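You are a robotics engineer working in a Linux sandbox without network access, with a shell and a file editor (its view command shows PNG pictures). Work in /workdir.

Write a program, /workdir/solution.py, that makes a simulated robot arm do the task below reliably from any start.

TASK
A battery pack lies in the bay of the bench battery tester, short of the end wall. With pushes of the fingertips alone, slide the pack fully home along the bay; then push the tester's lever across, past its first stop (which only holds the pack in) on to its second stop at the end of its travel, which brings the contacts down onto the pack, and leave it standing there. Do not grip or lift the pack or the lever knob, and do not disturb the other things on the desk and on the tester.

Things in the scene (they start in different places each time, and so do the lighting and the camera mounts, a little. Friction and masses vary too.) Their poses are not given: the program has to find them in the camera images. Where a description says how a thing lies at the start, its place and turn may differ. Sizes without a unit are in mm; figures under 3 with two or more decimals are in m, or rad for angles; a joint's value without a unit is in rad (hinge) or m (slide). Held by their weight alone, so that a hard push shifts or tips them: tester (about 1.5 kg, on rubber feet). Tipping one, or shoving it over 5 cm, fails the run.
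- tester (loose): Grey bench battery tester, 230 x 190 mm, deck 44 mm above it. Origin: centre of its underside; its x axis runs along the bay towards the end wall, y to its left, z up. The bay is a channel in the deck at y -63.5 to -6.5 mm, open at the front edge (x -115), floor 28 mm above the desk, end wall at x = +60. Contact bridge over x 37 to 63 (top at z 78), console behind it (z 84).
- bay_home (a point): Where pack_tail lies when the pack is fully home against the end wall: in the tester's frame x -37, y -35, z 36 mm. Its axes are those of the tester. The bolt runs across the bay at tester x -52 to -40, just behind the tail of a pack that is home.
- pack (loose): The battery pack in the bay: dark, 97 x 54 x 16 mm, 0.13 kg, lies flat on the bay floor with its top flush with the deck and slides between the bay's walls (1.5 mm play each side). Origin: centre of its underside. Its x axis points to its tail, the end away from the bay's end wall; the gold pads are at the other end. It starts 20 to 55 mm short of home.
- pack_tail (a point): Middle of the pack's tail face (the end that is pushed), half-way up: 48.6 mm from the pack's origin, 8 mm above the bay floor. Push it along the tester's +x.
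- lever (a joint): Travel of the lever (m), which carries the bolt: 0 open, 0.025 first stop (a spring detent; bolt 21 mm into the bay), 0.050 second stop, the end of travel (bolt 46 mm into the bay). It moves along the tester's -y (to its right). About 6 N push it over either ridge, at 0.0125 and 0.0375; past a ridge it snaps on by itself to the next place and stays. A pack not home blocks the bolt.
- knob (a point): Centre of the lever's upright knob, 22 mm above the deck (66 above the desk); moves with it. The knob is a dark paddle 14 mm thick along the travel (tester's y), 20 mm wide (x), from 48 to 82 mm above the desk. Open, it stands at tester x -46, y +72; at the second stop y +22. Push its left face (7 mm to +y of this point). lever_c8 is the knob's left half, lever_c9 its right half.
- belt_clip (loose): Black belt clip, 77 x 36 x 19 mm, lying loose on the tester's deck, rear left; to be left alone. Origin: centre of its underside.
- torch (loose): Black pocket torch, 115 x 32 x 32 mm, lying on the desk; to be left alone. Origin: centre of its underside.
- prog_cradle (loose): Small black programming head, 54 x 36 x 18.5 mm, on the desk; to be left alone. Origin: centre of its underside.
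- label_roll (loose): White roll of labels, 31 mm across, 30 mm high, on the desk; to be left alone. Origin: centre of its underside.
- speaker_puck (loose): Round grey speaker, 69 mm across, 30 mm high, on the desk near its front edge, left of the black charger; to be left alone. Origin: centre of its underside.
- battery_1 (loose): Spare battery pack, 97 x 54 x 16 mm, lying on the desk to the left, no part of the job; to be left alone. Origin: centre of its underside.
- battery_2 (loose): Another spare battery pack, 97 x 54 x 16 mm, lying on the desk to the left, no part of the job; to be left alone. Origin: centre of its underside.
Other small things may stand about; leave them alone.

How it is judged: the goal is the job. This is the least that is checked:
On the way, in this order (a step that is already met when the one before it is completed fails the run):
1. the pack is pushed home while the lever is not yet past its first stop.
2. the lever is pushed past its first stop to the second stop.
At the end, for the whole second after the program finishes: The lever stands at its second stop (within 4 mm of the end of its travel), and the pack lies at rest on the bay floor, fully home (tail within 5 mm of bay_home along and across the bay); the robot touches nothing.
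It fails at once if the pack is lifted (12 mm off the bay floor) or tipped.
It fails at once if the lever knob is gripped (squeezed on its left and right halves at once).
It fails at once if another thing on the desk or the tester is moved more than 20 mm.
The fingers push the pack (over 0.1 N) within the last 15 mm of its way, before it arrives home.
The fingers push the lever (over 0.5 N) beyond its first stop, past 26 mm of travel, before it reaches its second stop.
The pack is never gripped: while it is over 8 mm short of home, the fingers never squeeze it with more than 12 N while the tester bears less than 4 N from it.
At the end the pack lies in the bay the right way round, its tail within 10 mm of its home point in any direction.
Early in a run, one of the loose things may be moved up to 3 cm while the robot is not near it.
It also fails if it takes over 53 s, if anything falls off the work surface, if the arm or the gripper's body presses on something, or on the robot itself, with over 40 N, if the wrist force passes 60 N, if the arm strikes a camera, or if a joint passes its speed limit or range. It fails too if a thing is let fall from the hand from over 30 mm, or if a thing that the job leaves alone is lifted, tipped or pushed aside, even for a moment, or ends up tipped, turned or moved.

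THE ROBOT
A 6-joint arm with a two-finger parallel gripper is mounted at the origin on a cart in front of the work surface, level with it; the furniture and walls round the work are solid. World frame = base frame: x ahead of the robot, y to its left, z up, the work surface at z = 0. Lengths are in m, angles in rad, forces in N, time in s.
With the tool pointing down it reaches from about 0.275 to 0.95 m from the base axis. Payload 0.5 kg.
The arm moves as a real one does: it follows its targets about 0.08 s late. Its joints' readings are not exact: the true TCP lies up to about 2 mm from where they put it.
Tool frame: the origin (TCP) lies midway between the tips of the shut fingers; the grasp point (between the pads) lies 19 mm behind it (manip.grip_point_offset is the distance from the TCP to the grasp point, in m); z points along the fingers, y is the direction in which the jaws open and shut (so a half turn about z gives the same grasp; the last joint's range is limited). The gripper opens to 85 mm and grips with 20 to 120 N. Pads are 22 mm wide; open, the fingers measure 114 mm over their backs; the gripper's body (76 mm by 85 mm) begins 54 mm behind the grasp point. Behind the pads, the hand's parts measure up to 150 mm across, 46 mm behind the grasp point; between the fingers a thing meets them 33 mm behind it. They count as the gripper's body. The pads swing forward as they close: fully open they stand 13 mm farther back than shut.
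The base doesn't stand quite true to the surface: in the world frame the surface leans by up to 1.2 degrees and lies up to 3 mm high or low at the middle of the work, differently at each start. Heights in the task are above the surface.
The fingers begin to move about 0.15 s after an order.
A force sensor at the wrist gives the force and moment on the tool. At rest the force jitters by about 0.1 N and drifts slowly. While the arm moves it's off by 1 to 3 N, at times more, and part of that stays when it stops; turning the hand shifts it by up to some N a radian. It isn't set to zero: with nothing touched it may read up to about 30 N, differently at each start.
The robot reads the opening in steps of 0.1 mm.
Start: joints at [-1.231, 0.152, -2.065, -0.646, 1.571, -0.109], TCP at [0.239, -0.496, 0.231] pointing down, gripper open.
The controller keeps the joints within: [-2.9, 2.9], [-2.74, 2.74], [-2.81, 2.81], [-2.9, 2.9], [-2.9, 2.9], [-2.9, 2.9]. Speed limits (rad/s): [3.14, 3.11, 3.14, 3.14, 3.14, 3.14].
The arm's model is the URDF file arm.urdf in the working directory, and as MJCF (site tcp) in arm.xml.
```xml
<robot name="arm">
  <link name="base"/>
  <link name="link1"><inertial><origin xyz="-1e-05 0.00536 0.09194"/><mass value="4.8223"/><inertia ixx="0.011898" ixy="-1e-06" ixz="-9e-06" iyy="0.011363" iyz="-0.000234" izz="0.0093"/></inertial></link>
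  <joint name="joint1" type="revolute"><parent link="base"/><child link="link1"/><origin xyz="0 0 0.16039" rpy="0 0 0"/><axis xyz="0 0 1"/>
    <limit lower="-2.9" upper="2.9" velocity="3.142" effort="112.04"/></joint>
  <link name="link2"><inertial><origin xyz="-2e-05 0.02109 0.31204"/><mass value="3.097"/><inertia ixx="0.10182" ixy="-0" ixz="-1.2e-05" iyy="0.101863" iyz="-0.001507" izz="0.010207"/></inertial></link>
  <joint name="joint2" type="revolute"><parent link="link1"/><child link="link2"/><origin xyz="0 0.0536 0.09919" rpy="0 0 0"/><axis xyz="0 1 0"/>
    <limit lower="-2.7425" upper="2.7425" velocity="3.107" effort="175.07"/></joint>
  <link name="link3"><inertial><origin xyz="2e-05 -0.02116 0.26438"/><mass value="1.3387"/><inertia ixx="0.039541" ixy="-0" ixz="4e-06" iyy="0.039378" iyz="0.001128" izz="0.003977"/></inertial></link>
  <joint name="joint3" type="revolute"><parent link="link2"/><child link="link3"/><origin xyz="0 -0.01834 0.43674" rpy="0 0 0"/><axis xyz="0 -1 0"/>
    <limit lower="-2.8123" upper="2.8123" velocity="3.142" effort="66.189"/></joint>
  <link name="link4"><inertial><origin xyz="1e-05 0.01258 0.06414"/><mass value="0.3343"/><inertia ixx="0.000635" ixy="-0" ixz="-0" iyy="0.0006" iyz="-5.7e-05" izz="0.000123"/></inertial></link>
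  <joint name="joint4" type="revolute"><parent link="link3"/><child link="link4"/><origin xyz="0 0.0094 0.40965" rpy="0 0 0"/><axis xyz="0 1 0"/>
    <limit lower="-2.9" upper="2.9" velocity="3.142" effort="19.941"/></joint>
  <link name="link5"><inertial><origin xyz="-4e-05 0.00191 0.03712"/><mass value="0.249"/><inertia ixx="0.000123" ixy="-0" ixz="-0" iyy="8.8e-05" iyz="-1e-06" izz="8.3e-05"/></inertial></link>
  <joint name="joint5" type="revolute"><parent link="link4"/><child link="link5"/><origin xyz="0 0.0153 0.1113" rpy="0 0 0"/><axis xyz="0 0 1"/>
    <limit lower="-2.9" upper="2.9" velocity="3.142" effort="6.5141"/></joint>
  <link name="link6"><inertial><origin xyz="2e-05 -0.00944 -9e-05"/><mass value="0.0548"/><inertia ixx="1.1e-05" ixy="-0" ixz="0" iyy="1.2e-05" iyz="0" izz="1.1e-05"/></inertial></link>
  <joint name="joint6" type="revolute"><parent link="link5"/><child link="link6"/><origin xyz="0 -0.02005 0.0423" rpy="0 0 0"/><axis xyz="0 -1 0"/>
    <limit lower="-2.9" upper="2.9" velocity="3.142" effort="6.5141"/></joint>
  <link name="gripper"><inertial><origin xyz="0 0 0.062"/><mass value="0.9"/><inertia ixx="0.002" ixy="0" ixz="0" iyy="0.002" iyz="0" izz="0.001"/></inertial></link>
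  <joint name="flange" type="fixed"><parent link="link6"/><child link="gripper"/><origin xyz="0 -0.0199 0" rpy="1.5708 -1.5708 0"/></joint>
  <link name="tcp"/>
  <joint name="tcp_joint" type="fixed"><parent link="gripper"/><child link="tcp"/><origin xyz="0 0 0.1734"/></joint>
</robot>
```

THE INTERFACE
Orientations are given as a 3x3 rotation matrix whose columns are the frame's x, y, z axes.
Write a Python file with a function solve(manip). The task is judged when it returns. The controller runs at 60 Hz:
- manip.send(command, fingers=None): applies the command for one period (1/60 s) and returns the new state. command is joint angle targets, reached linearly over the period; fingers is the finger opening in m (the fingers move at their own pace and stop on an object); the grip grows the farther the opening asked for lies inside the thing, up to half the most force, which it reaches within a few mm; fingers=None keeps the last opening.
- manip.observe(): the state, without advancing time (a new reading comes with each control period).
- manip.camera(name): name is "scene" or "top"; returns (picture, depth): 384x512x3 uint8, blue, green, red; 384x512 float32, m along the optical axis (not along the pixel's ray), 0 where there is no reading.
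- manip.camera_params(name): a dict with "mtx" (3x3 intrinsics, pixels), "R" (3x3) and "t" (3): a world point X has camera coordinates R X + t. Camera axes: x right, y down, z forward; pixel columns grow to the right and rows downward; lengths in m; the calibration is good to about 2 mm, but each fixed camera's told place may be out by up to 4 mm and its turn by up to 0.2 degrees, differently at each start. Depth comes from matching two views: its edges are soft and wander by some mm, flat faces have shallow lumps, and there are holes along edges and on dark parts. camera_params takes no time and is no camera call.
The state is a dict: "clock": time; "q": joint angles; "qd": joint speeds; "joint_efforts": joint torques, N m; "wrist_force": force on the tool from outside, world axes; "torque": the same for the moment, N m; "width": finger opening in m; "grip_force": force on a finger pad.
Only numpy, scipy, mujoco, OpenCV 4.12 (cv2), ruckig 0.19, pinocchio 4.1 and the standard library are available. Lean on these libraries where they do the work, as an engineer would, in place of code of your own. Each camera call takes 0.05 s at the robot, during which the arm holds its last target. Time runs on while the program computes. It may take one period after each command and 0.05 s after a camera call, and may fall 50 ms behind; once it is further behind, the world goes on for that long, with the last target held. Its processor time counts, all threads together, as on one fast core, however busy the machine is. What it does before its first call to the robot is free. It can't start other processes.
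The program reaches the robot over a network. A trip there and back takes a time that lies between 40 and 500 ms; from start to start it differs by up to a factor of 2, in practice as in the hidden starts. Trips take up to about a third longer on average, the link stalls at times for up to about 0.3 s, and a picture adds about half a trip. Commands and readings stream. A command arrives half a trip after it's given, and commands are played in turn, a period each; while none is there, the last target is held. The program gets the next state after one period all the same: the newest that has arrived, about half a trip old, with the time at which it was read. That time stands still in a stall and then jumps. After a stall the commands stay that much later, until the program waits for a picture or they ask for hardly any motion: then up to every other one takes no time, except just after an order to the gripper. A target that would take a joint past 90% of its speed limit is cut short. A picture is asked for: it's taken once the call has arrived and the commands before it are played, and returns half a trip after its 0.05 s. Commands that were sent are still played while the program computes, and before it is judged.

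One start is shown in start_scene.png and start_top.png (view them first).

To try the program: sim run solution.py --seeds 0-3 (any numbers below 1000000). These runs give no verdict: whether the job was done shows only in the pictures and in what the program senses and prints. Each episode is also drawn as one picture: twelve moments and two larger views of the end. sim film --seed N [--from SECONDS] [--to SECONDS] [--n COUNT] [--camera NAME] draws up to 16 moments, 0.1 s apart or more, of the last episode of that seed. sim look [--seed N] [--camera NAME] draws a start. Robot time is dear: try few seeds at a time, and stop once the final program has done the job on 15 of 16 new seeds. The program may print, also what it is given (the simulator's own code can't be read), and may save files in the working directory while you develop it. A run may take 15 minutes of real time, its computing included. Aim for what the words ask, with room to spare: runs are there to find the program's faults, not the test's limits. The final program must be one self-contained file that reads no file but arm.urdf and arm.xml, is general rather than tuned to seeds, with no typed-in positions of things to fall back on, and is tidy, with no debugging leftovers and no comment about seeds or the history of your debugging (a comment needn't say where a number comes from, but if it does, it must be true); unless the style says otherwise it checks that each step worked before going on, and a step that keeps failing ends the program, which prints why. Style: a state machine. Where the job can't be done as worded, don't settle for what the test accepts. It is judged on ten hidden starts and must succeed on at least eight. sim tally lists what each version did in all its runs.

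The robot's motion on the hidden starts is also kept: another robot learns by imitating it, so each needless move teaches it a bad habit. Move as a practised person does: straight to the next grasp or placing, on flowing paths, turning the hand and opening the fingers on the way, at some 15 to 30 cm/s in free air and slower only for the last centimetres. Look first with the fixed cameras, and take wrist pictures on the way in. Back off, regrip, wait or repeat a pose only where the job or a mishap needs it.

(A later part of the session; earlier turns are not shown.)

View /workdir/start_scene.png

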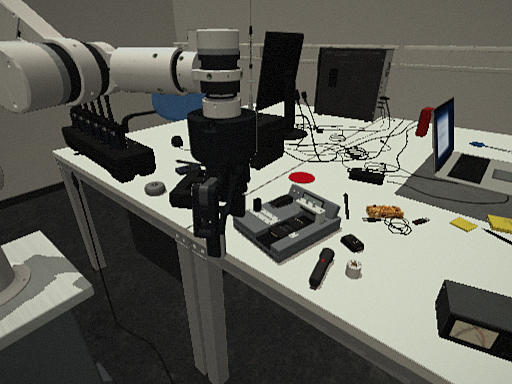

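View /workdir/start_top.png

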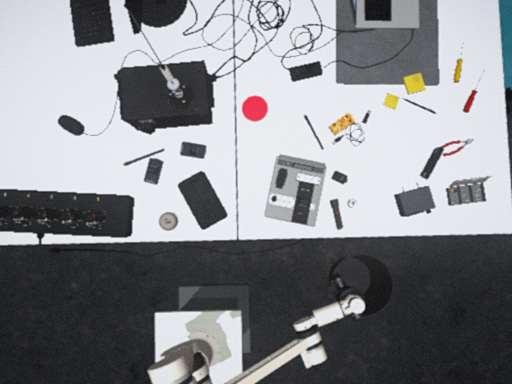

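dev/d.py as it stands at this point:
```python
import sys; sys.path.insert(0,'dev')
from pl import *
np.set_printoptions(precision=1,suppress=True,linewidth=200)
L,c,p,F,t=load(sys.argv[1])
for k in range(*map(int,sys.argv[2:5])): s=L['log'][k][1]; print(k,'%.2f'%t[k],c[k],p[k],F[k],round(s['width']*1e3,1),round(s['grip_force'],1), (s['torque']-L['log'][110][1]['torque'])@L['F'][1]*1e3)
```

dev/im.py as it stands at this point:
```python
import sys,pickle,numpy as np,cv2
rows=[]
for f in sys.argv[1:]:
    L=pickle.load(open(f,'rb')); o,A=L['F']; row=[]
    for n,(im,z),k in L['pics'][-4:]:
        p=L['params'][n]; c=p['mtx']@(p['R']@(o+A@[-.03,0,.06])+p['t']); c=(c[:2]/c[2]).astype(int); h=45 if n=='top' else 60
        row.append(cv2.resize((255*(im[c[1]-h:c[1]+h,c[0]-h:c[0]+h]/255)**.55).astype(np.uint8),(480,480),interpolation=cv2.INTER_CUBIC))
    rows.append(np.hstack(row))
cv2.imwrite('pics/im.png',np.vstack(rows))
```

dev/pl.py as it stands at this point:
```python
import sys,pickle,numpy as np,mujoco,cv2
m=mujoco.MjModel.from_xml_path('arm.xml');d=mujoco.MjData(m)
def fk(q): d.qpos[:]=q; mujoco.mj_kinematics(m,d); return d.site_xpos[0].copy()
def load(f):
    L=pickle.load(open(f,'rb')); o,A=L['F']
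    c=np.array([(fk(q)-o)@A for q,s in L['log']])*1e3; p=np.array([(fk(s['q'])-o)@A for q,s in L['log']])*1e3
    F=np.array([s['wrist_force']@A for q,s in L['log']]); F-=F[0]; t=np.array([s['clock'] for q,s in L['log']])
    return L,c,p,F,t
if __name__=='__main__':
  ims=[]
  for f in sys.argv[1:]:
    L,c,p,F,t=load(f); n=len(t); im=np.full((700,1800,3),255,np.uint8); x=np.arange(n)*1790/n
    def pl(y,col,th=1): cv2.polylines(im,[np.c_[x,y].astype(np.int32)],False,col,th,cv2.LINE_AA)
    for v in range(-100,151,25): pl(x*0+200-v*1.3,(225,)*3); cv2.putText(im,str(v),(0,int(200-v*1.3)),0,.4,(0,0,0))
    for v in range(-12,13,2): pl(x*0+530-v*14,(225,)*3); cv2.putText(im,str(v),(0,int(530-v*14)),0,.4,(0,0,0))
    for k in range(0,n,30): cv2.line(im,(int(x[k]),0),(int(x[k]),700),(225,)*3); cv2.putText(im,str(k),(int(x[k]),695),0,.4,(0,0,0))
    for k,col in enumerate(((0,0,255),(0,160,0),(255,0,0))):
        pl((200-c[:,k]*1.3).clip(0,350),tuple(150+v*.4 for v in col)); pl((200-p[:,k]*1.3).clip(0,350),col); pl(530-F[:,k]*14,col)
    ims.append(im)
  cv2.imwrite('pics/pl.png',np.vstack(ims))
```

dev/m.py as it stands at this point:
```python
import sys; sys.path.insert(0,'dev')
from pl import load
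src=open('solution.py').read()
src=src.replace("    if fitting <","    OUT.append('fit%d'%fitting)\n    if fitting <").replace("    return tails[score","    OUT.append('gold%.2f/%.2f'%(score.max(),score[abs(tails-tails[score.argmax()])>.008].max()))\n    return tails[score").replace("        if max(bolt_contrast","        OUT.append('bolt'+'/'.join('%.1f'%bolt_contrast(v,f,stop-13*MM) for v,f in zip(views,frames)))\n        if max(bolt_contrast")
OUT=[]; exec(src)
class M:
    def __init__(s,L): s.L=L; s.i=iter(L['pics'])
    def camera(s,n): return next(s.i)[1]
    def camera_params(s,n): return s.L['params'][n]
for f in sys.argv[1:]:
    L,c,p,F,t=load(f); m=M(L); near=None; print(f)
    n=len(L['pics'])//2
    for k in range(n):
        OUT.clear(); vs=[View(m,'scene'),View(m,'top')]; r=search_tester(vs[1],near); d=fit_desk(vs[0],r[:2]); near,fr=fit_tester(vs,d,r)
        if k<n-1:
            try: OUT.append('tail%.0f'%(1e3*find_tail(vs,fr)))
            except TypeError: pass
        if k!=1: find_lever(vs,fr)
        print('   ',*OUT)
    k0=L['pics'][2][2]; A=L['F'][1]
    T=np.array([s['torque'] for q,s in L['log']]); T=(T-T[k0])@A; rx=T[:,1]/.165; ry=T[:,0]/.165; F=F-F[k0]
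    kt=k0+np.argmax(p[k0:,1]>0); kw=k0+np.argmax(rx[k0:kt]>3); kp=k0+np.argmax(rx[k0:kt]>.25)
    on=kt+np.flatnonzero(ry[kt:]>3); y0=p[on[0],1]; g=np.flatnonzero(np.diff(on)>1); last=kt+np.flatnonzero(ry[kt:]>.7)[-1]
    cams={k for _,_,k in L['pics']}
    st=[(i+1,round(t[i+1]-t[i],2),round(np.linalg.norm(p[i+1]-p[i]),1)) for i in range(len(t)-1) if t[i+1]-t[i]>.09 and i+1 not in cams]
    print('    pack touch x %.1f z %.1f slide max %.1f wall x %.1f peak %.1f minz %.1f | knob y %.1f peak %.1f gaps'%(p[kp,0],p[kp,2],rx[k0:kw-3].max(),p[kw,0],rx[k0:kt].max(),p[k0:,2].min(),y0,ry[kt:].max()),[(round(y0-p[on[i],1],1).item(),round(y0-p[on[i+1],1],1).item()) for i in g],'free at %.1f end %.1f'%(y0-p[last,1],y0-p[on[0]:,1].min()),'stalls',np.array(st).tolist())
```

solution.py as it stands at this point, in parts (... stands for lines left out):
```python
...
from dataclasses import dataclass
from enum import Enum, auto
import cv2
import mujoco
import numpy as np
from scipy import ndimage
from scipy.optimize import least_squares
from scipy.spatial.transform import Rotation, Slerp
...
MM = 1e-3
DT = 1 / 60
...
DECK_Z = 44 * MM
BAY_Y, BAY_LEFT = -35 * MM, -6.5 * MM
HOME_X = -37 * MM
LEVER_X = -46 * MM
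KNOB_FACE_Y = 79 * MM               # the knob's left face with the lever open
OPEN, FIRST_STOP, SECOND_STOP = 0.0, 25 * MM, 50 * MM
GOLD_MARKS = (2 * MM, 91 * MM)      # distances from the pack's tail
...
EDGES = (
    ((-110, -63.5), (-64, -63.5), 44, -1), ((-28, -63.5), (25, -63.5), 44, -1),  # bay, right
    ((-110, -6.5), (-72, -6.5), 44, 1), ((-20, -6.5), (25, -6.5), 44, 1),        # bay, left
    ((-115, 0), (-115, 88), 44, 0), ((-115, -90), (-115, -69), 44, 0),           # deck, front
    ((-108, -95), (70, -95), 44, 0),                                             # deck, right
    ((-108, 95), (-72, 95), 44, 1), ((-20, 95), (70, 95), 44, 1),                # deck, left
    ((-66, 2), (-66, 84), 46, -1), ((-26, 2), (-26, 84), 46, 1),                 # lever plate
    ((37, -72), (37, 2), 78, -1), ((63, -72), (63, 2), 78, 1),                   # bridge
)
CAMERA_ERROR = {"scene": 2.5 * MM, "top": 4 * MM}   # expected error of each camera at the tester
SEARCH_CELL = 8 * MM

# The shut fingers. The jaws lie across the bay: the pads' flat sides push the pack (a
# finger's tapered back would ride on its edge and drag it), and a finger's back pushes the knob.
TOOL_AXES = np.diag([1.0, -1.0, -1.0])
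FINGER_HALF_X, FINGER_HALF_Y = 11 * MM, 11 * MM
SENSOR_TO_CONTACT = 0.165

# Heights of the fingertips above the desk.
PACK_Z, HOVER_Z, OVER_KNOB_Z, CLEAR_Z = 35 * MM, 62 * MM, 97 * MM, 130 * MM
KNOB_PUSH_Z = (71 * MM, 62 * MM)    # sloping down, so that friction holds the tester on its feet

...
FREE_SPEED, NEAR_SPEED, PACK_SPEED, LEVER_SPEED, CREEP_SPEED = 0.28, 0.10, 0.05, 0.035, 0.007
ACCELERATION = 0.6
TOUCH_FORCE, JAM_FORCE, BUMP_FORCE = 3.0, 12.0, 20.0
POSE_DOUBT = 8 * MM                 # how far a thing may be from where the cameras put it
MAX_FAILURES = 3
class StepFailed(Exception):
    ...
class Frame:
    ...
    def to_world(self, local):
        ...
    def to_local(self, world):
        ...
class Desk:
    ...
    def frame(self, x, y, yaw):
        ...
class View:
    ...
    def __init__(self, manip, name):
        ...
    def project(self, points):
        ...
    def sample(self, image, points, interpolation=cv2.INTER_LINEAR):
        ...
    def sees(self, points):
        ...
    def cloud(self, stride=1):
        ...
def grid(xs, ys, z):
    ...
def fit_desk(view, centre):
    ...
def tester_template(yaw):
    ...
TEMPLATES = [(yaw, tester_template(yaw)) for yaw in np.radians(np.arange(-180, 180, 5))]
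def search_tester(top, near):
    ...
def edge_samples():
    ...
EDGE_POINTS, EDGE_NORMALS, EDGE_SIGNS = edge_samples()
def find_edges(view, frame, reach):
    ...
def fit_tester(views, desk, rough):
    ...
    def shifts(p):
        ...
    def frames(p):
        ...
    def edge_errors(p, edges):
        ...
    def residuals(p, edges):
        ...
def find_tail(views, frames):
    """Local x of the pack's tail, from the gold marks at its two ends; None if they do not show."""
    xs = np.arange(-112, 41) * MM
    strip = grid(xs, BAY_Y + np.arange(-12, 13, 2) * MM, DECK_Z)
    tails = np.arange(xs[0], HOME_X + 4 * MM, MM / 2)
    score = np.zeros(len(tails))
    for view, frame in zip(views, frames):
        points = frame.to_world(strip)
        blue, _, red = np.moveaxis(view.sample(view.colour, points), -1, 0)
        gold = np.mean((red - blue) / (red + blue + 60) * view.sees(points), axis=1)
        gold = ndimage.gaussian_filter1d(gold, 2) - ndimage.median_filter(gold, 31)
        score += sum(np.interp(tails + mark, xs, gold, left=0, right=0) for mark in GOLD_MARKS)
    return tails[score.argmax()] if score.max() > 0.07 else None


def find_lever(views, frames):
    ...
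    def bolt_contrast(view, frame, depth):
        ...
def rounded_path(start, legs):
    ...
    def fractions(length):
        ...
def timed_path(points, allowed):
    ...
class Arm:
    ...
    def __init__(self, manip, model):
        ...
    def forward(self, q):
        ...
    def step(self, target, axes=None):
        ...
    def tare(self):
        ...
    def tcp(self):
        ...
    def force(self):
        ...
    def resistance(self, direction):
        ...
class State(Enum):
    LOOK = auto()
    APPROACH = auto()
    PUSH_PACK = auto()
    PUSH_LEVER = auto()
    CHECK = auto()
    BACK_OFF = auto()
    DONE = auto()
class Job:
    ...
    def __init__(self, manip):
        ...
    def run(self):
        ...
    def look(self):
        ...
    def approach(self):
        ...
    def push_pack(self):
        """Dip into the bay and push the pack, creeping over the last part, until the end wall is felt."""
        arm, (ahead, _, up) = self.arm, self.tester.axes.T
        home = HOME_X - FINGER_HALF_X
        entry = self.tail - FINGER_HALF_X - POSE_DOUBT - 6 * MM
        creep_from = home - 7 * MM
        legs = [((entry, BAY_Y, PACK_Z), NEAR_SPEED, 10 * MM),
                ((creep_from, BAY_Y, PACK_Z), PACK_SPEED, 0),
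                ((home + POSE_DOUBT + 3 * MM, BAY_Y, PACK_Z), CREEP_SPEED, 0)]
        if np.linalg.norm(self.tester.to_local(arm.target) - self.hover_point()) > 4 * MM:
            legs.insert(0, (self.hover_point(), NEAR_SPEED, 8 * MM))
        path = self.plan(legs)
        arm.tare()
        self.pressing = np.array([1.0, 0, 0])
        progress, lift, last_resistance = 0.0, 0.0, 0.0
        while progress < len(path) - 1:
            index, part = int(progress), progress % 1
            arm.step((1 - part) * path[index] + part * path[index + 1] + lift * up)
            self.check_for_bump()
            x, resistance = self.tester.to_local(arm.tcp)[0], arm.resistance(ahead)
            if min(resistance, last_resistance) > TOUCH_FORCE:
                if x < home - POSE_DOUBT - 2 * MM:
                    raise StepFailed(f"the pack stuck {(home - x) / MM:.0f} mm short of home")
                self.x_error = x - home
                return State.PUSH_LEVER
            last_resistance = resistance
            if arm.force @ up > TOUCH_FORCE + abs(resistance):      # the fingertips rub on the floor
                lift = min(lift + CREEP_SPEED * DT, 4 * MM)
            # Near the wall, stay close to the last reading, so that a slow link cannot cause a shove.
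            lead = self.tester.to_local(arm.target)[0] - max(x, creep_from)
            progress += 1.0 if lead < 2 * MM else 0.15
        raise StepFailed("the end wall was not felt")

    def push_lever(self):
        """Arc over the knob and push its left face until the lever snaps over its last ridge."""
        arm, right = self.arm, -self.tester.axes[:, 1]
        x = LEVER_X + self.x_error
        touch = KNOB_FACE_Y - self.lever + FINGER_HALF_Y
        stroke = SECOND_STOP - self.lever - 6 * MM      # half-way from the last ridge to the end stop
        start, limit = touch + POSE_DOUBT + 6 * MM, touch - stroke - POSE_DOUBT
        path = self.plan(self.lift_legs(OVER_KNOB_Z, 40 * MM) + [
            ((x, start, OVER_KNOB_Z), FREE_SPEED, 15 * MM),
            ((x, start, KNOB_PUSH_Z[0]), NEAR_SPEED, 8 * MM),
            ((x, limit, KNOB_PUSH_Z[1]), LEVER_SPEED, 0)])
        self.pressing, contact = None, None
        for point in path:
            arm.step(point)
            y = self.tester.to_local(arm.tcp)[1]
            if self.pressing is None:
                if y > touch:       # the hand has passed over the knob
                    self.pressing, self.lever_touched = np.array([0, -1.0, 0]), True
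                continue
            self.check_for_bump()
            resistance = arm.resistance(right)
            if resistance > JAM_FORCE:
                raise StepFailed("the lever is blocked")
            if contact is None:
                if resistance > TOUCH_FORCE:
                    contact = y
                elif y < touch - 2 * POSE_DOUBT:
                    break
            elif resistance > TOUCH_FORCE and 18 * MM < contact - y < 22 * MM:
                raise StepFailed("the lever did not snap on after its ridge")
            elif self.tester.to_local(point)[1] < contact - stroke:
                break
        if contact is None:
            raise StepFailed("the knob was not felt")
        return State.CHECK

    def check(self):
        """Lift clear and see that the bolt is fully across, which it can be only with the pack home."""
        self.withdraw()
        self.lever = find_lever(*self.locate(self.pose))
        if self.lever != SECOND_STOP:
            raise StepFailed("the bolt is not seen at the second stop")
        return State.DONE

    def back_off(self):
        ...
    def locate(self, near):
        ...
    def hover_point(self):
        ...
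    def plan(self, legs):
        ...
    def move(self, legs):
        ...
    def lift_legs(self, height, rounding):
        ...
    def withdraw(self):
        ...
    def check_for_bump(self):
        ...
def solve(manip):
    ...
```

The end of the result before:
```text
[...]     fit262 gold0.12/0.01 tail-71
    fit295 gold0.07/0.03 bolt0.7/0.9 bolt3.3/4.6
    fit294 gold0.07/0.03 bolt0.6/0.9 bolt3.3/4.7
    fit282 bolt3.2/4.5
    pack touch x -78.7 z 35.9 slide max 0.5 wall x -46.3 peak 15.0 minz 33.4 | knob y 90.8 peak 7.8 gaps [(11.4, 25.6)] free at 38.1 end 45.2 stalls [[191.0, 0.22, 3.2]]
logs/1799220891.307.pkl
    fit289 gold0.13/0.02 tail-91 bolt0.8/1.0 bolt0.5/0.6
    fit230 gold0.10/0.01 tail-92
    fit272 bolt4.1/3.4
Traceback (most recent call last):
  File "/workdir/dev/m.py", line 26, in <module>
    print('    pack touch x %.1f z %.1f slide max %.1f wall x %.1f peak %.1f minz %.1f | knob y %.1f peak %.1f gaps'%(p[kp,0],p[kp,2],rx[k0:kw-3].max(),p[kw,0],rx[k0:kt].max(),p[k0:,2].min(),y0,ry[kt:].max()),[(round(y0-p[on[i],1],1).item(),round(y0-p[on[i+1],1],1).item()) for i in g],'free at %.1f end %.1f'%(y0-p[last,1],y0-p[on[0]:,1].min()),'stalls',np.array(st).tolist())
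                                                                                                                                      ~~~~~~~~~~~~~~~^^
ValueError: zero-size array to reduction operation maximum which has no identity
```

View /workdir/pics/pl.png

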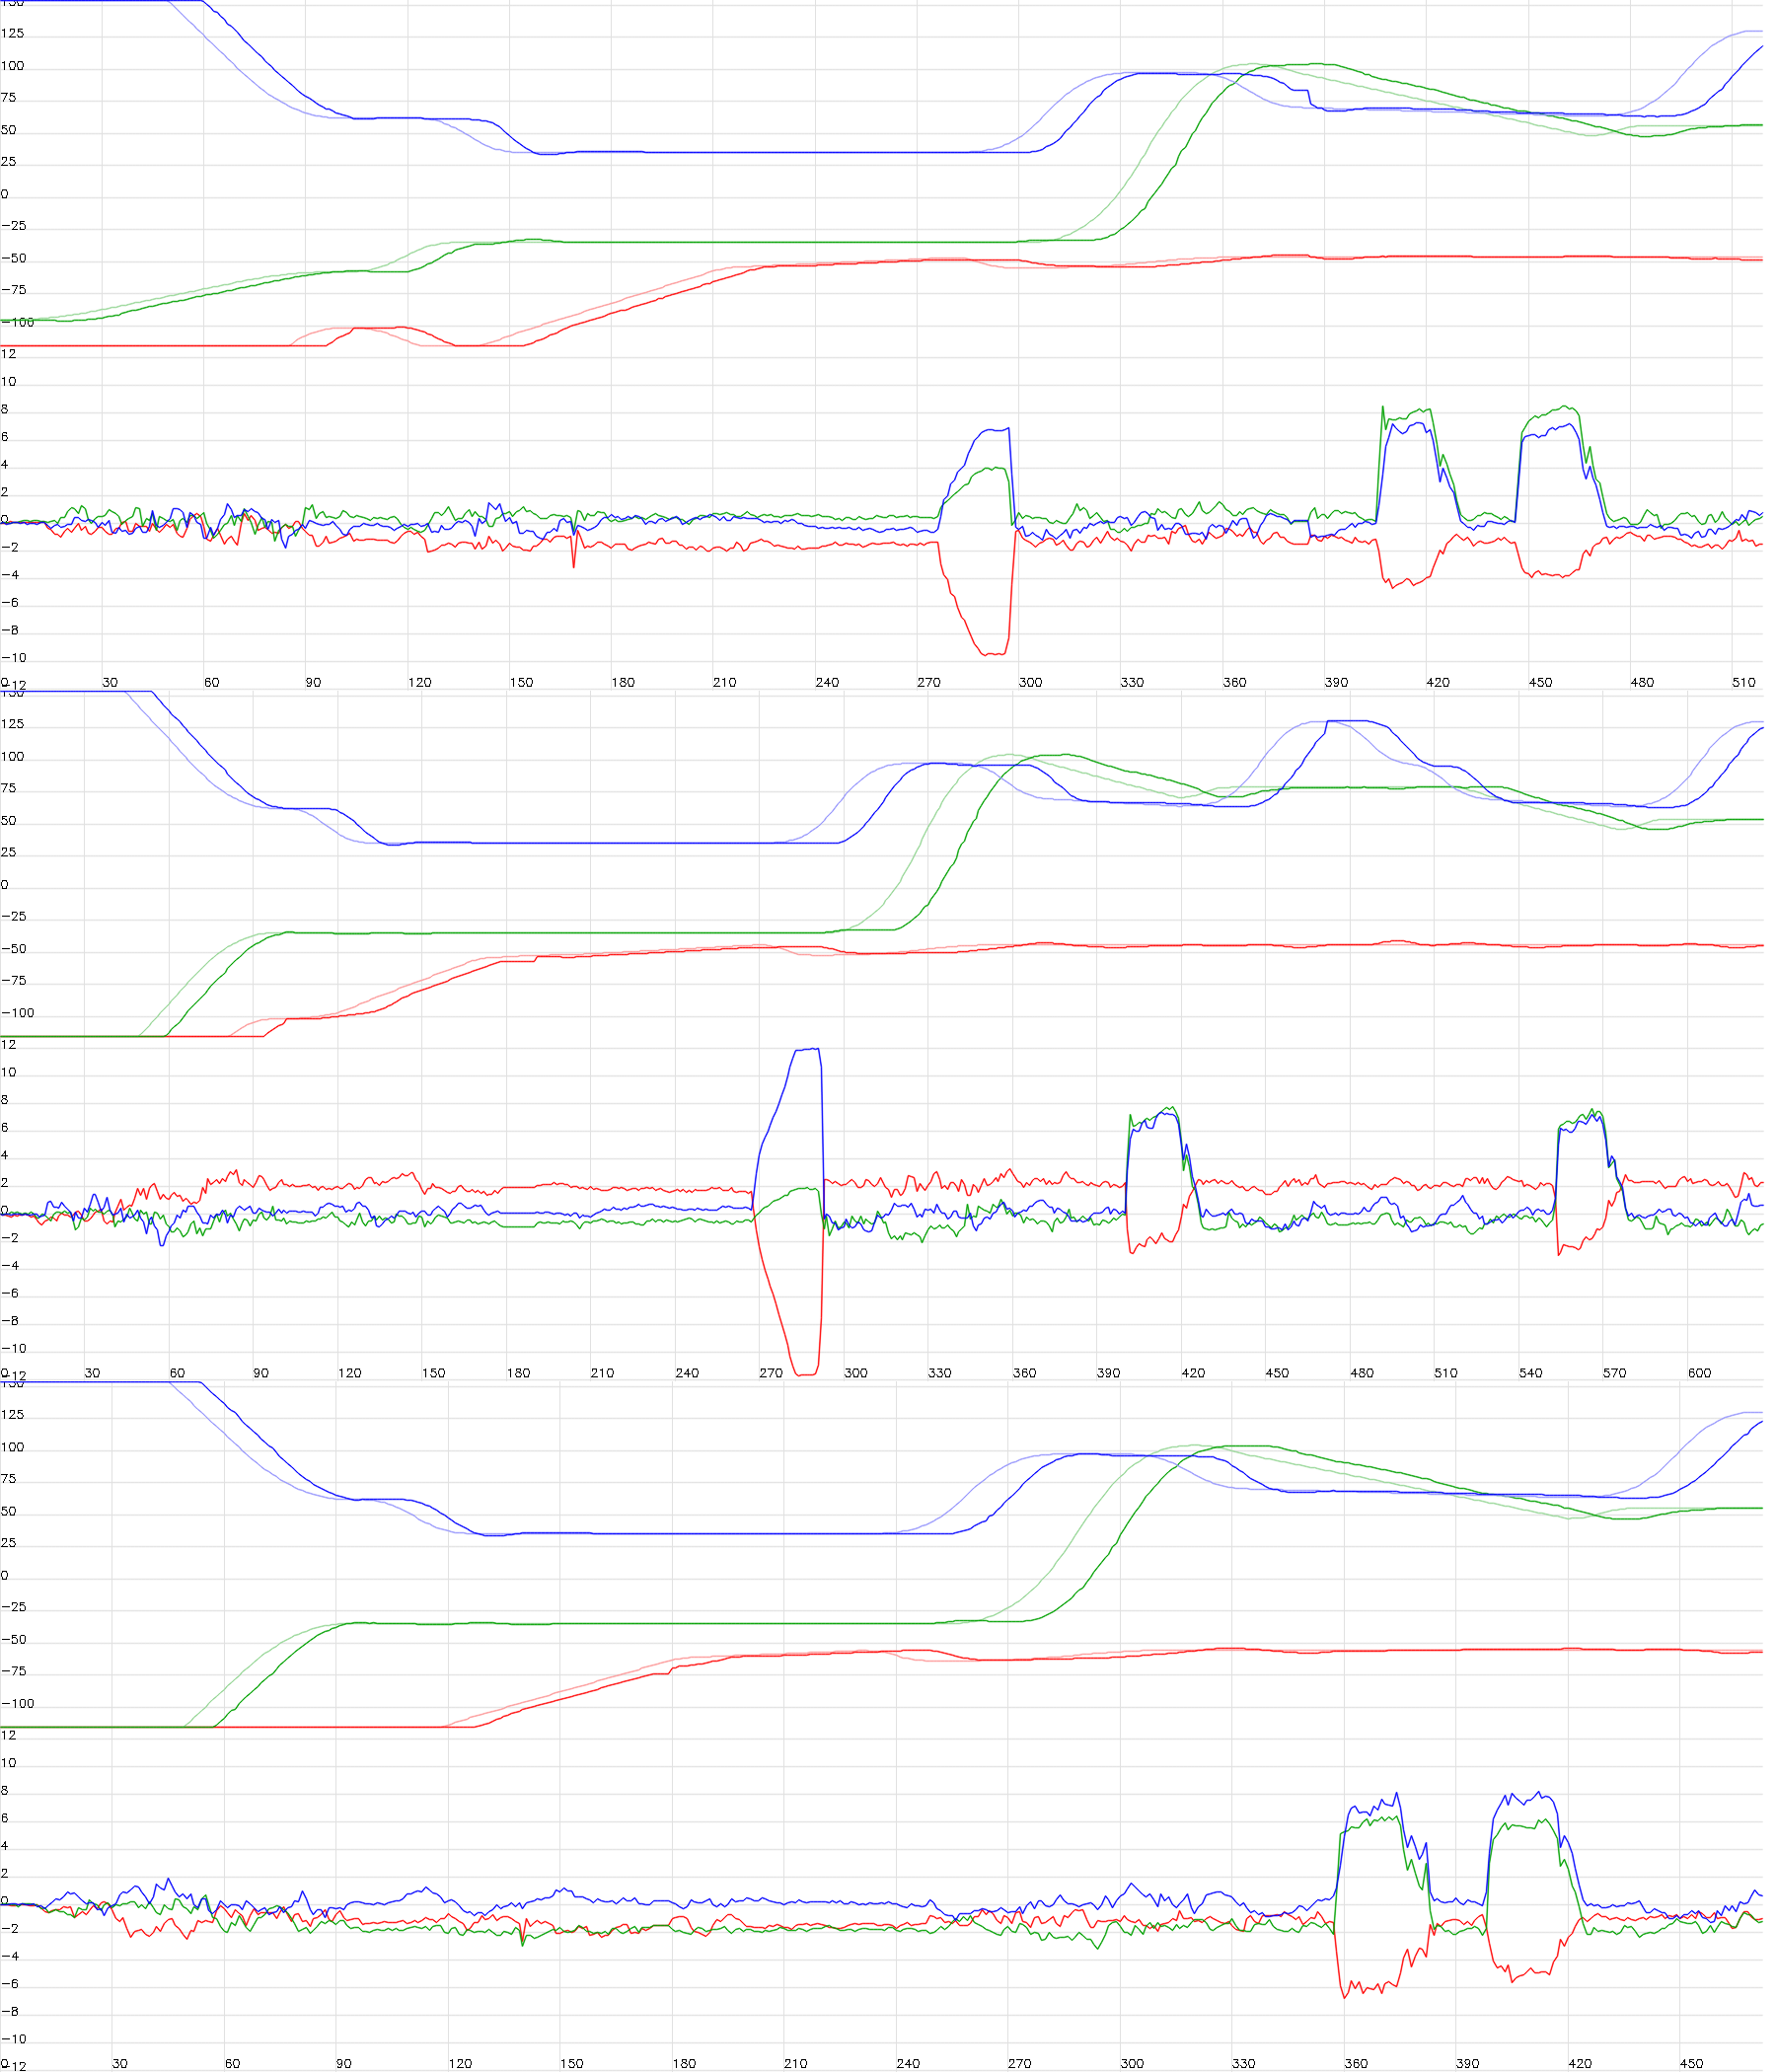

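```bash
cd /workdir; f=$(ls logs/* | tail -1); python dev/d.py $f 130 150 1;python dev/d.py $f 244 258 2; python dev/d.py $f 354 388 2; python dev/im.py logs/*
```

View /workdir/pics/im.png

```text
130 2.94 [-105.  -35.   35.] [-113.5  -34.3   33.5] [-1.1 -2.  -0.8] 0.0 0.0 [-9.1 -2.6 -1.3]
131 2.95 [-104.1  -35.    35. ] [-112.9  -34.4   33.3] [-1.  -1.8 -0.5] 0.0 0.0 [13.9  3.5 -2.1]
132 2.98 [-103.3  -35.    35. ] [-111.2  -34.5   33.1] [-0.8 -2.  -0.4] 0.0 0.0 [  7.9 -13.5  -7.5]
133 2.99 [-102.5  -35.    35. ] [-110.   -34.6   33.2] [-1.2 -2.3 -0. ] 0.0 0.0 [  0.2 -18.4  -1.6]
134 3.01 [-101.6  -35.    35. ] [-108.7  -34.8   33.4] [-1.  -2.2 -0.3] 0.0 0.0 [ -4.3 -12.4  -4. ]
135 3.02 [-100.8  -35.    35. ] [-107.4  -35.1   33.8] [-0.9 -1.9 -0.2] 0.0 0.0 [-0.  -4.9 -2.1]
136 3.04 [-100.  -35.   35.] [-106.2  -35.3   34.2] [-0.9 -2.  -0.1] 0.0 0.0 [ -4.9 -26.    3.8]
137 3.06 [-99.1 -35.   35. ] [-105.1  -35.4   34.6] [-1.  -2.2  0.1] 0.0 0.0 [ -9.5 -29.   -2.7]
138 3.08 [-98.3 -35.   35. ] [-104.1  -35.5   34.9] [-1.2 -1.7 -0.1] 0.0 0.0 [-10.6 -15.4   3.1]
139 3.09 [-97.5 -35.   35. ] [-103.1  -35.5   35.2] [-1.4 -1.9  0.1] 0.0 0.0 [ -6.  -12.6  -6.9]
140 3.11 [-96.6 -35.   35. ] [-102.2  -35.6   35.4] [-2.7 -3.  -0.3] 0.0 0.4 [-103.   206.5   -4.9]
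141 3.12 [-95.8 -35.   35. ] [-101.4  -35.6   35.6] [-1.  -2.2  0.1] 0.0 0.1 [10.3  5.5 -2.5]
142 3.14 [-95. -35.  35.] [-100.5  -35.5   35.7] [-1.6 -2.3  0.2] 0.0 0.1 [ 3.1 19.7 -5.1]
143 3.16 [-94.1 -35.   35. ] [-99.7 -35.5  35.8] [-1.4 -2.5  0.3] 0.0 0.1 [-4.4 20.5 -2.4]
144 3.17 [-93.3 -35.   35. ] [-98.9 -35.5  35.9] [-1.2 -2.4  0.4] 0.0 0.1 [-6.5 27.7  1.7]
145 3.19 [-92.5 -35.   35. ] [-98.1 -35.5  36. ] [-1.4 -2.3  0.3] 0.0 0.1 [-11.1  42.9  -4.6]
146 3.21 [-91.6 -35.   35. ] [-97.3 -35.4  36. ] [-1.3 -2.1  0.4] 0.0 0.1 [-2.5 29.8 -3. ]
147 3.23 [-90.8 -35.   35. ] [-96.6 -35.4  36. ] [-1.4 -2.   0.5] 0.0 0.1 [ -3.6  38.2 -10.9]
148 3.24 [-90. -35.  35.] [-95.8 -35.4  36. ] [-1.5 -1.8  0.6] 0.0 0.2 [-7.6 54.  -3.3]
149 3.26 [-89.1 -35.   35. ] [-95.  -35.4  35.9] [-2.1 -1.9  1. ] 0.0 0.2 [-10.7  72.4  -6.2]
244 4.84 [-62.9 -35.   38.1] [-56.1 -35.   35. ] [-1.5 -1.8  0. ] 0.0 0.1 [ 3.3 19.  -9.9]
246 4.88 [-63.6 -35.   39.7] [-56.1 -35.   35. ] [-1.4 -1.9 -0.1] 0.0 0.1 [ 2.6 10.6 -2.1]
248 4.91 [-63.9 -35.   41.9] [-56.1 -35.   35. ] [-1.4 -1.9 -0.1] 0.0 0.1 [ 7.1  5.7 -6.5]
250 4.94 [-64.  -35.   44.8] [-56.3 -34.8  34.9] [-0.9 -2.   0.1] 0.0 0.0 [-26.  -53.5  -3.6]
252 4.97 [-64.  -35.   48.3] [-57.3 -34.2  34.6] [-1.  -1.6 -0.5] 0.0 0.0 [  2.1 -67.2  -0.6]
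254 5.01 [-64.  -35.   52.4] [-59.  -33.6  34.7] [-1.2 -1.6 -0.8] 0.0 0.0 [ 17.5 -28.6  -8.8]
256 5.04 [-64.  -34.9  57.3] [-60.6 -33.1  35.4] [-1.2 -1.1 -1.2] 0.0 0.0 [ 16.3  -2.4 -12.4]
354 6.67 [-55.4  85.1  68.4] [-57.6  93.9  68. ] [-0.9 -1.7  0.3] 0.0 0.0 [  3.4 -17.1 -11. ]
356 6.71 [-55.4  83.9  68.3] [-57.2  92.4  68.3] [-1.3 -1.8  0.3] 0.0 0.0 [ -1.1 -30.6  -9.9]
358 6.74 [-55.4  82.7  68.1] [-56.8  91.1  68.5] [-3.4  0.6  1.1] -0.0 2.2 [671.3 367.4 -21.5]
360 6.78 [-55.4  81.6  67.9] [-56.5  90.6  68.3] [-6.8  5.3  4.9] -0.0 3.7 [1249.9  929.4  -50.1]
362 6.81 [-55.4  80.4  67.8] [-56.6  89.6  68.2] [-5.5  5.6  7. ] -0.0 3.7 [1227.6  717.4  -39. ]
364 6.84 [-55.4  79.3  67.6] [-56.5  88.6  68.1] [-5.6  5.6  6.6] -0.0 3.8 [1242.2  802.9  -48.6]
366 6.88 [-55.4  78.1  67.5] [-56.4  87.6  68. ] [-6.   6.2  6.7] -0.0 3.9 [1265.5  865.8  -45.7]
368 6.91 [-55.4  77.   67.3] [-56.3  86.5  68. ] [-6.2  6.1  7.1] -0.0 3.9 [1279.1  860.5  -56.3]
370 6.94 [-55.4  75.8  67.2] [-56.2  85.3  67.9] [-6.5  6.3  7.6] -0.0 4.0 [1295.   883.5  -51.6]
372 6.97 [-55.4  74.6  67. ] [-56.1  84.2  67.8] [-5.6  6.3  7.2] -0.0 4.0 [1322.5  762.8  -45.8]
374 7.01 [-55.4  73.5  66.8] [-56.   83.1  67.7] [-5.9  6.4  8.1] -0.0 4.1 [1333.2  853.   -49.1]
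376 7.04 [-55.4  72.3  66.7] [-55.9  81.8  67.6] [-3.9  3.9  5.4] -0.0 2.7 [894.5 482.9 -25.8]
378 7.08 [-55.4  71.2  66.5] [-55.8  80.5  67.5] [-4.5  3.3  4.9] -0.0 2.6 [851.6 516.2 -37.2]
380 7.11 [-55.4  70.   66.4] [-55.7  79.1  67.5] [-3.2  1.3  3.3] -0.0 1.7 [535.9 270.2 -26. ]
382 7.14 [-55.4  68.9  66.2] [-55.6  77.8  67.3] [-3.8  3.   4.5] -0.0 2.3 [769.7 392.6 -22.8]
384 7.17 [-55.4  67.7  66.1] [-55.7  76.   67.1] [-2.2 -1.8  0.2] -0.0 0.0 [-19.6   8.8 -10.9]
386 7.21 [-55.4  66.6  65.9] [-55.6  74.4  67. ] [-1.6 -1.6  0.2] -0.0 0.0 [ -9.8 -14.2  -5.2]
```

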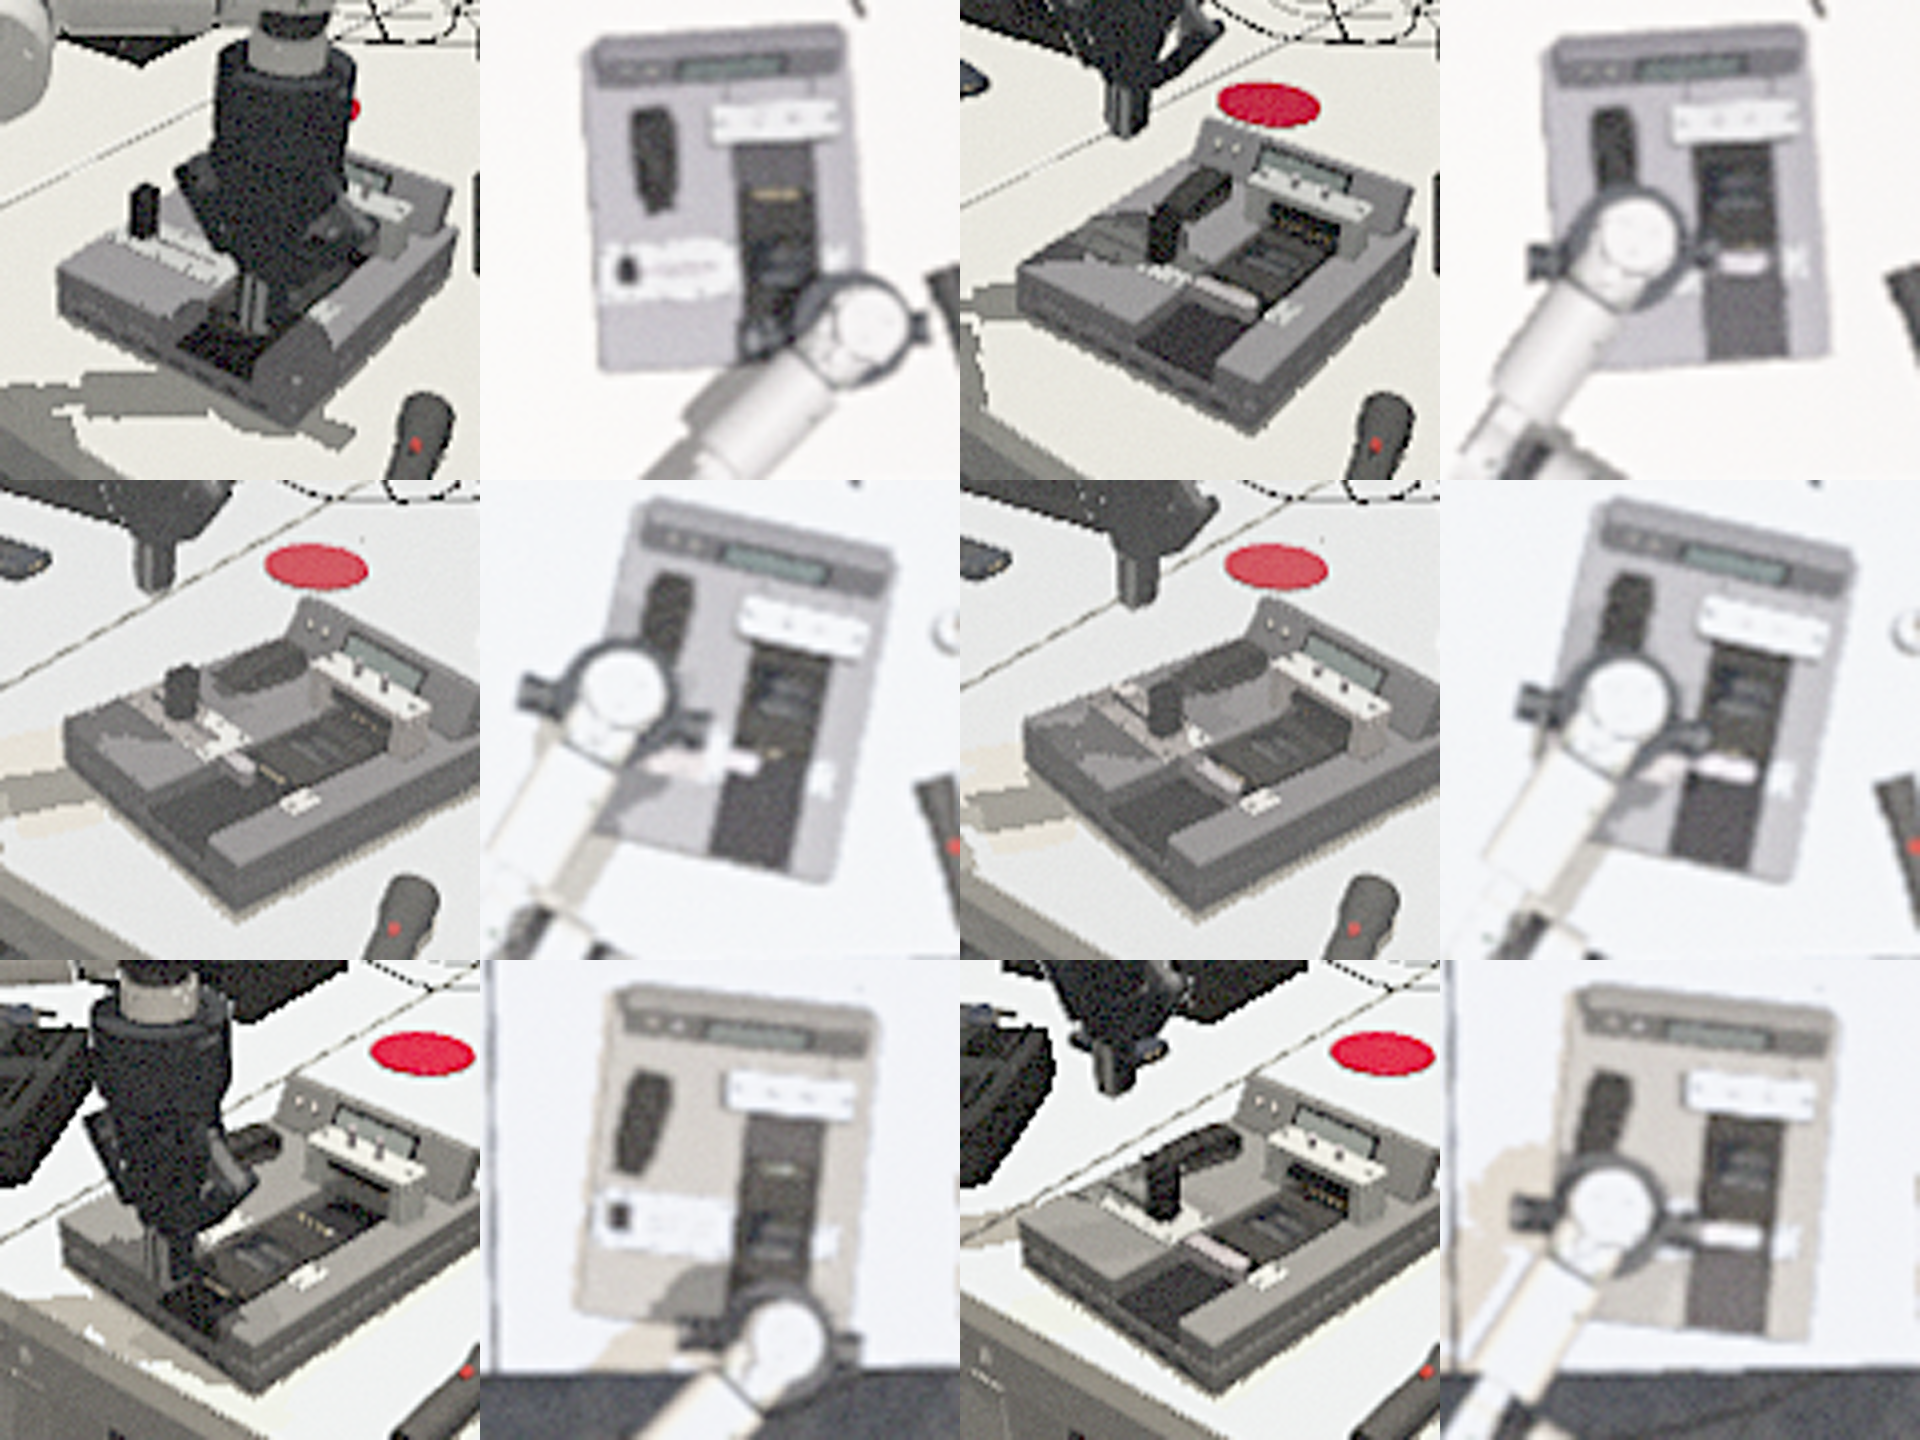

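```bash
cd /workdir; python - <<'E'
s=open('solution.py').read()
def r(a,b):
    global s
    assert s.count(a)==1,a; s=s.replace(a,b)
r('''    return tails[score.argmax()] if score.max() > 0.07 else None''','''    best = tails[score.argmax()]
    rival = score[abs(tails - best) > 8 * MM].max()
    return best if score.max() > max(0.04, 1.6 * rival) else None''')
r("= 11 * MM, 11 * MM","= 11 * MM, 12 * MM")
r('''        self.pressing, contact = None, None
        for point in path:
            arm.step(point)
            y = self.tester.to_local(arm.tcp)[1]
''','''        self.pressing, contact, y = None, None, None
        for point in path:
            arm.step(point)
            last_y, y = y, self.tester.to_local(arm.tcp)[1]
''')
r('''                    contact = y
''','''                    contact = np.clip(touch, y, last_y)     # readings jump after a stall of the link
''')
open('solution.py','w').write(s)
m=open('dev/m.py').read()
m=m.replace('"    return tails[score"','"    return best if"').replace("\\n    return tails[score","\\n    return best if")
open('dev/m.py','w').write(m)
w=open('dev/logwrap.py').read()
open('dev/fc.py','w').write(s.replace("            last_resistance = resistance\n","            last_resistance = resistance\n            if not self.lever_touched and x > home - 28 * MM: return State.PUSH_LEVER\n")+w)
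E
mv logs/* old; sim run dev/fc.py --seeds 5; python dev/pl.py logs/*
```

View /workdir/pics/pl.png

```text
seed 5: ran (16.43 s, 0.35 s of it while the program computed)
  peaks (forces smoothed over 0.04 s; joint_speed as a share of its limit): {'wrist_N': 20.11, 'joint_speed': 0.15}
  printed:
    pose [ 552.6 -320.2 -125.7] tail None xerr 0.0
    pose [ 552.1 -320.4 -126.1] tail -91.0 xerr 0.0
    PUSH_LEVER failed: the lever is blocked
    pose [ 553.4 -325.8 -115.3] tail -93.0 xerr 0.0
    pose [ 553.5 -325.8 -119.4] tail -58.0 xerr 0.0
    pose [ 553.3 -325.8 -114.8] tail -57.0 xerr -1.6
    Done: the pack is home and the lever stands at its second stop.
    /workdir/logs/1799221016.101.pkl
seed 5 drawn, picture: /workdir/pics/film_13_5.png
1 run
```

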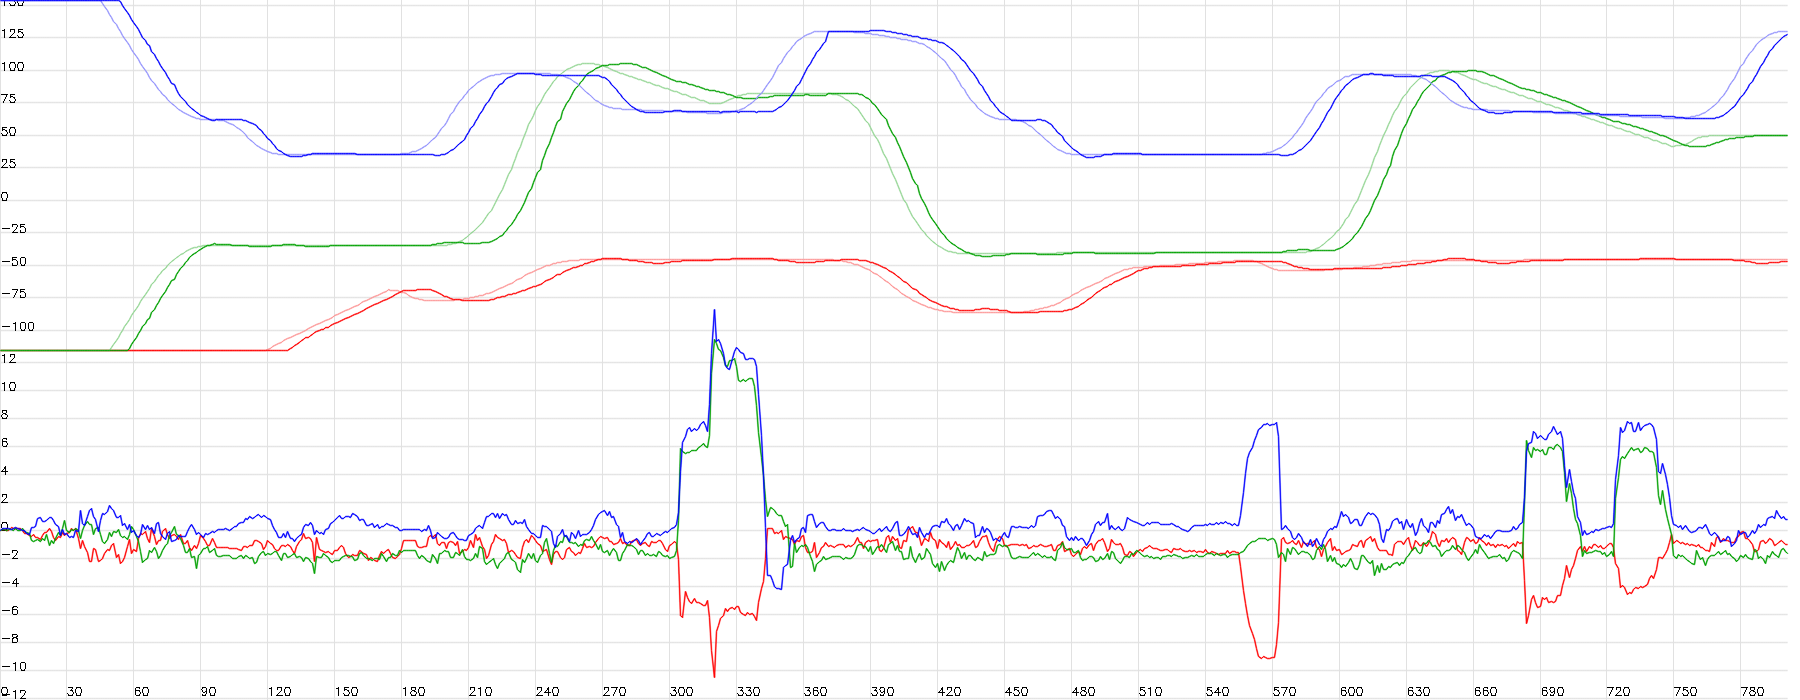

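```bash
cd /workdir; python - <<'E'
s=open('solution.py').read()
def r(a,b):
    global s
    assert s.count(a)==1,a; s=s.replace(a,b)
r('''                self.x_error = x - home
''','''                self.x_error = x - home
                print(f"End wall felt {self.x_error / MM:+.1f} mm from where it was seen.")
''')
r('''        self.lever = find_lever(*self.locate(self.pose))
''','''        before = self.pose
        self.lever = find_lever(*self.locate(before))
        shift = self.pose - before
        print(f"The pushes moved the tester {np.hypot(*shift[:2]) / MM:.1f} mm and {np.degrees(shift[2]):+.1f} deg.")
''')
open('solution.py','w').write(s)
E
sim run solution.py --seeds 100-107
```

```text
seed 100: ran (10.22 s, 0.31 s of it while the program computed)
  peaks (forces smoothed over 0.04 s; joint_speed as a share of its limit): {'wrist_N': 11.81, 'joint_speed': 0.15}
  printed:
    End wall felt -1.8 mm from where it was seen.
    The pushes moved the tester 0.3 mm and -0.0 deg.
    Done: the pack is home and the lever stands at its second stop.
seed 101: ran (10.95 s, 0.19 s of it while the program computed)
  peaks (forces smoothed over 0.04 s; joint_speed as a share of its limit): {'wrist_N': 15.49, 'joint_speed': 0.17}
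  printed:
    End wall felt -2.9 mm from where it was seen.
    The pushes moved the tester 0.2 mm and +0.1 deg.
    Done: the pack is home and the lever stands at its second stop.
seed 102: ran (10.22 s, 0.23 s of it while the program computed)
  peaks (forces smoothed over 0.04 s; joint_speed as a share of its limit): {'wrist_N': 16.98, 'joint_speed': 0.14}
  printed:
    End wall felt -1.5 mm from where it was seen.
    The pushes moved the tester 0.2 mm and -0.0 deg.
    Done: the pack is home and the lever stands at its second stop.
seed 103: ran (10.7 s, 0.23 s of it while the program computed)
  peaks (forces smoothed over 0.04 s; joint_speed as a share of its limit): {'wrist_N': 11.3, 'joint_speed': 0.21}
  printed:
    End wall felt -1.5 mm from where it was seen.
    The pushes moved the tester 0.3 mm and +0.2 deg.
    Done: the pack is home and the lever stands at its second stop.
seed 104: ran (10.85 s, 0.23 s of it while the program computed)
  peaks (forces smoothed over 0.04 s; joint_speed as a share of its limit): {'wrist_N': 11.85, 'joint_speed': 0.14}
  printed:
    End wall felt +1.0 mm from where it was seen.
    The pushes moved the tester 0.6 mm and +0.2 deg.
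    Done: the pack is home and the lever stands at its second stop.
seed 105: ran (11.47 s, 0.3 s of it while the program computed)
  peaks (forces smoothed over 0.04 s; joint_speed as a share of its limit): {'wrist_N': 16.15, 'joint_speed': 0.16}
  printed:
    End wall felt +2.7 mm from where it was seen.
    The pushes moved the tester 0.3 mm and -0.2 deg.
    Done: the pack is home and the lever stands at its second stop.
seed 106: ran (10.93 s, 0.33 s of it while the program computed)
  peaks (forces smoothed over 0.04 s; joint_speed as a share of its limit): {'wrist_N': 17.2, 'joint_speed': 0.15}
  printed:
    End wall felt -2.2 mm from where it was seen.
    The pushes moved the tester 0.8 mm and -0.4 deg.
    Done: the pack is home and the lever stands at its second stop.
seed 107: ran (10.45 s, 0.36 s of it while the program computed)
  peaks (forces smoothed over 0.04 s; joint_speed as a share of its limit): {'wrist_N': 12.16, 'joint_speed': 0.21}
  printed:
    End wall felt -3.6 mm from where it was seen.
    The pushes moved the tester 0.9 mm and +0.2 deg.
    Done: the pack is home and the lever stands at its second stop.
seed 100 drawn, picture: /workdir/pics/film_21_100.png
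seed 101 drawn, picture: /workdir/pics/film_21_101.png
seed 102 drawn, picture: /workdir/pics/film_21_102.png
seed 103 drawn, picture: /workdir/pics/film_21_103.png
seed 104 drawn, picture: /workdir/pics/film_21_104.png
seed 105 drawn, picture: /workdir/pics/film_21_105.png
seed 106 drawn, picture: /workdir/pics/film_21_106.png
seed 107 drawn, picture: /workdir/pics/film_21_107.png
8 run
```

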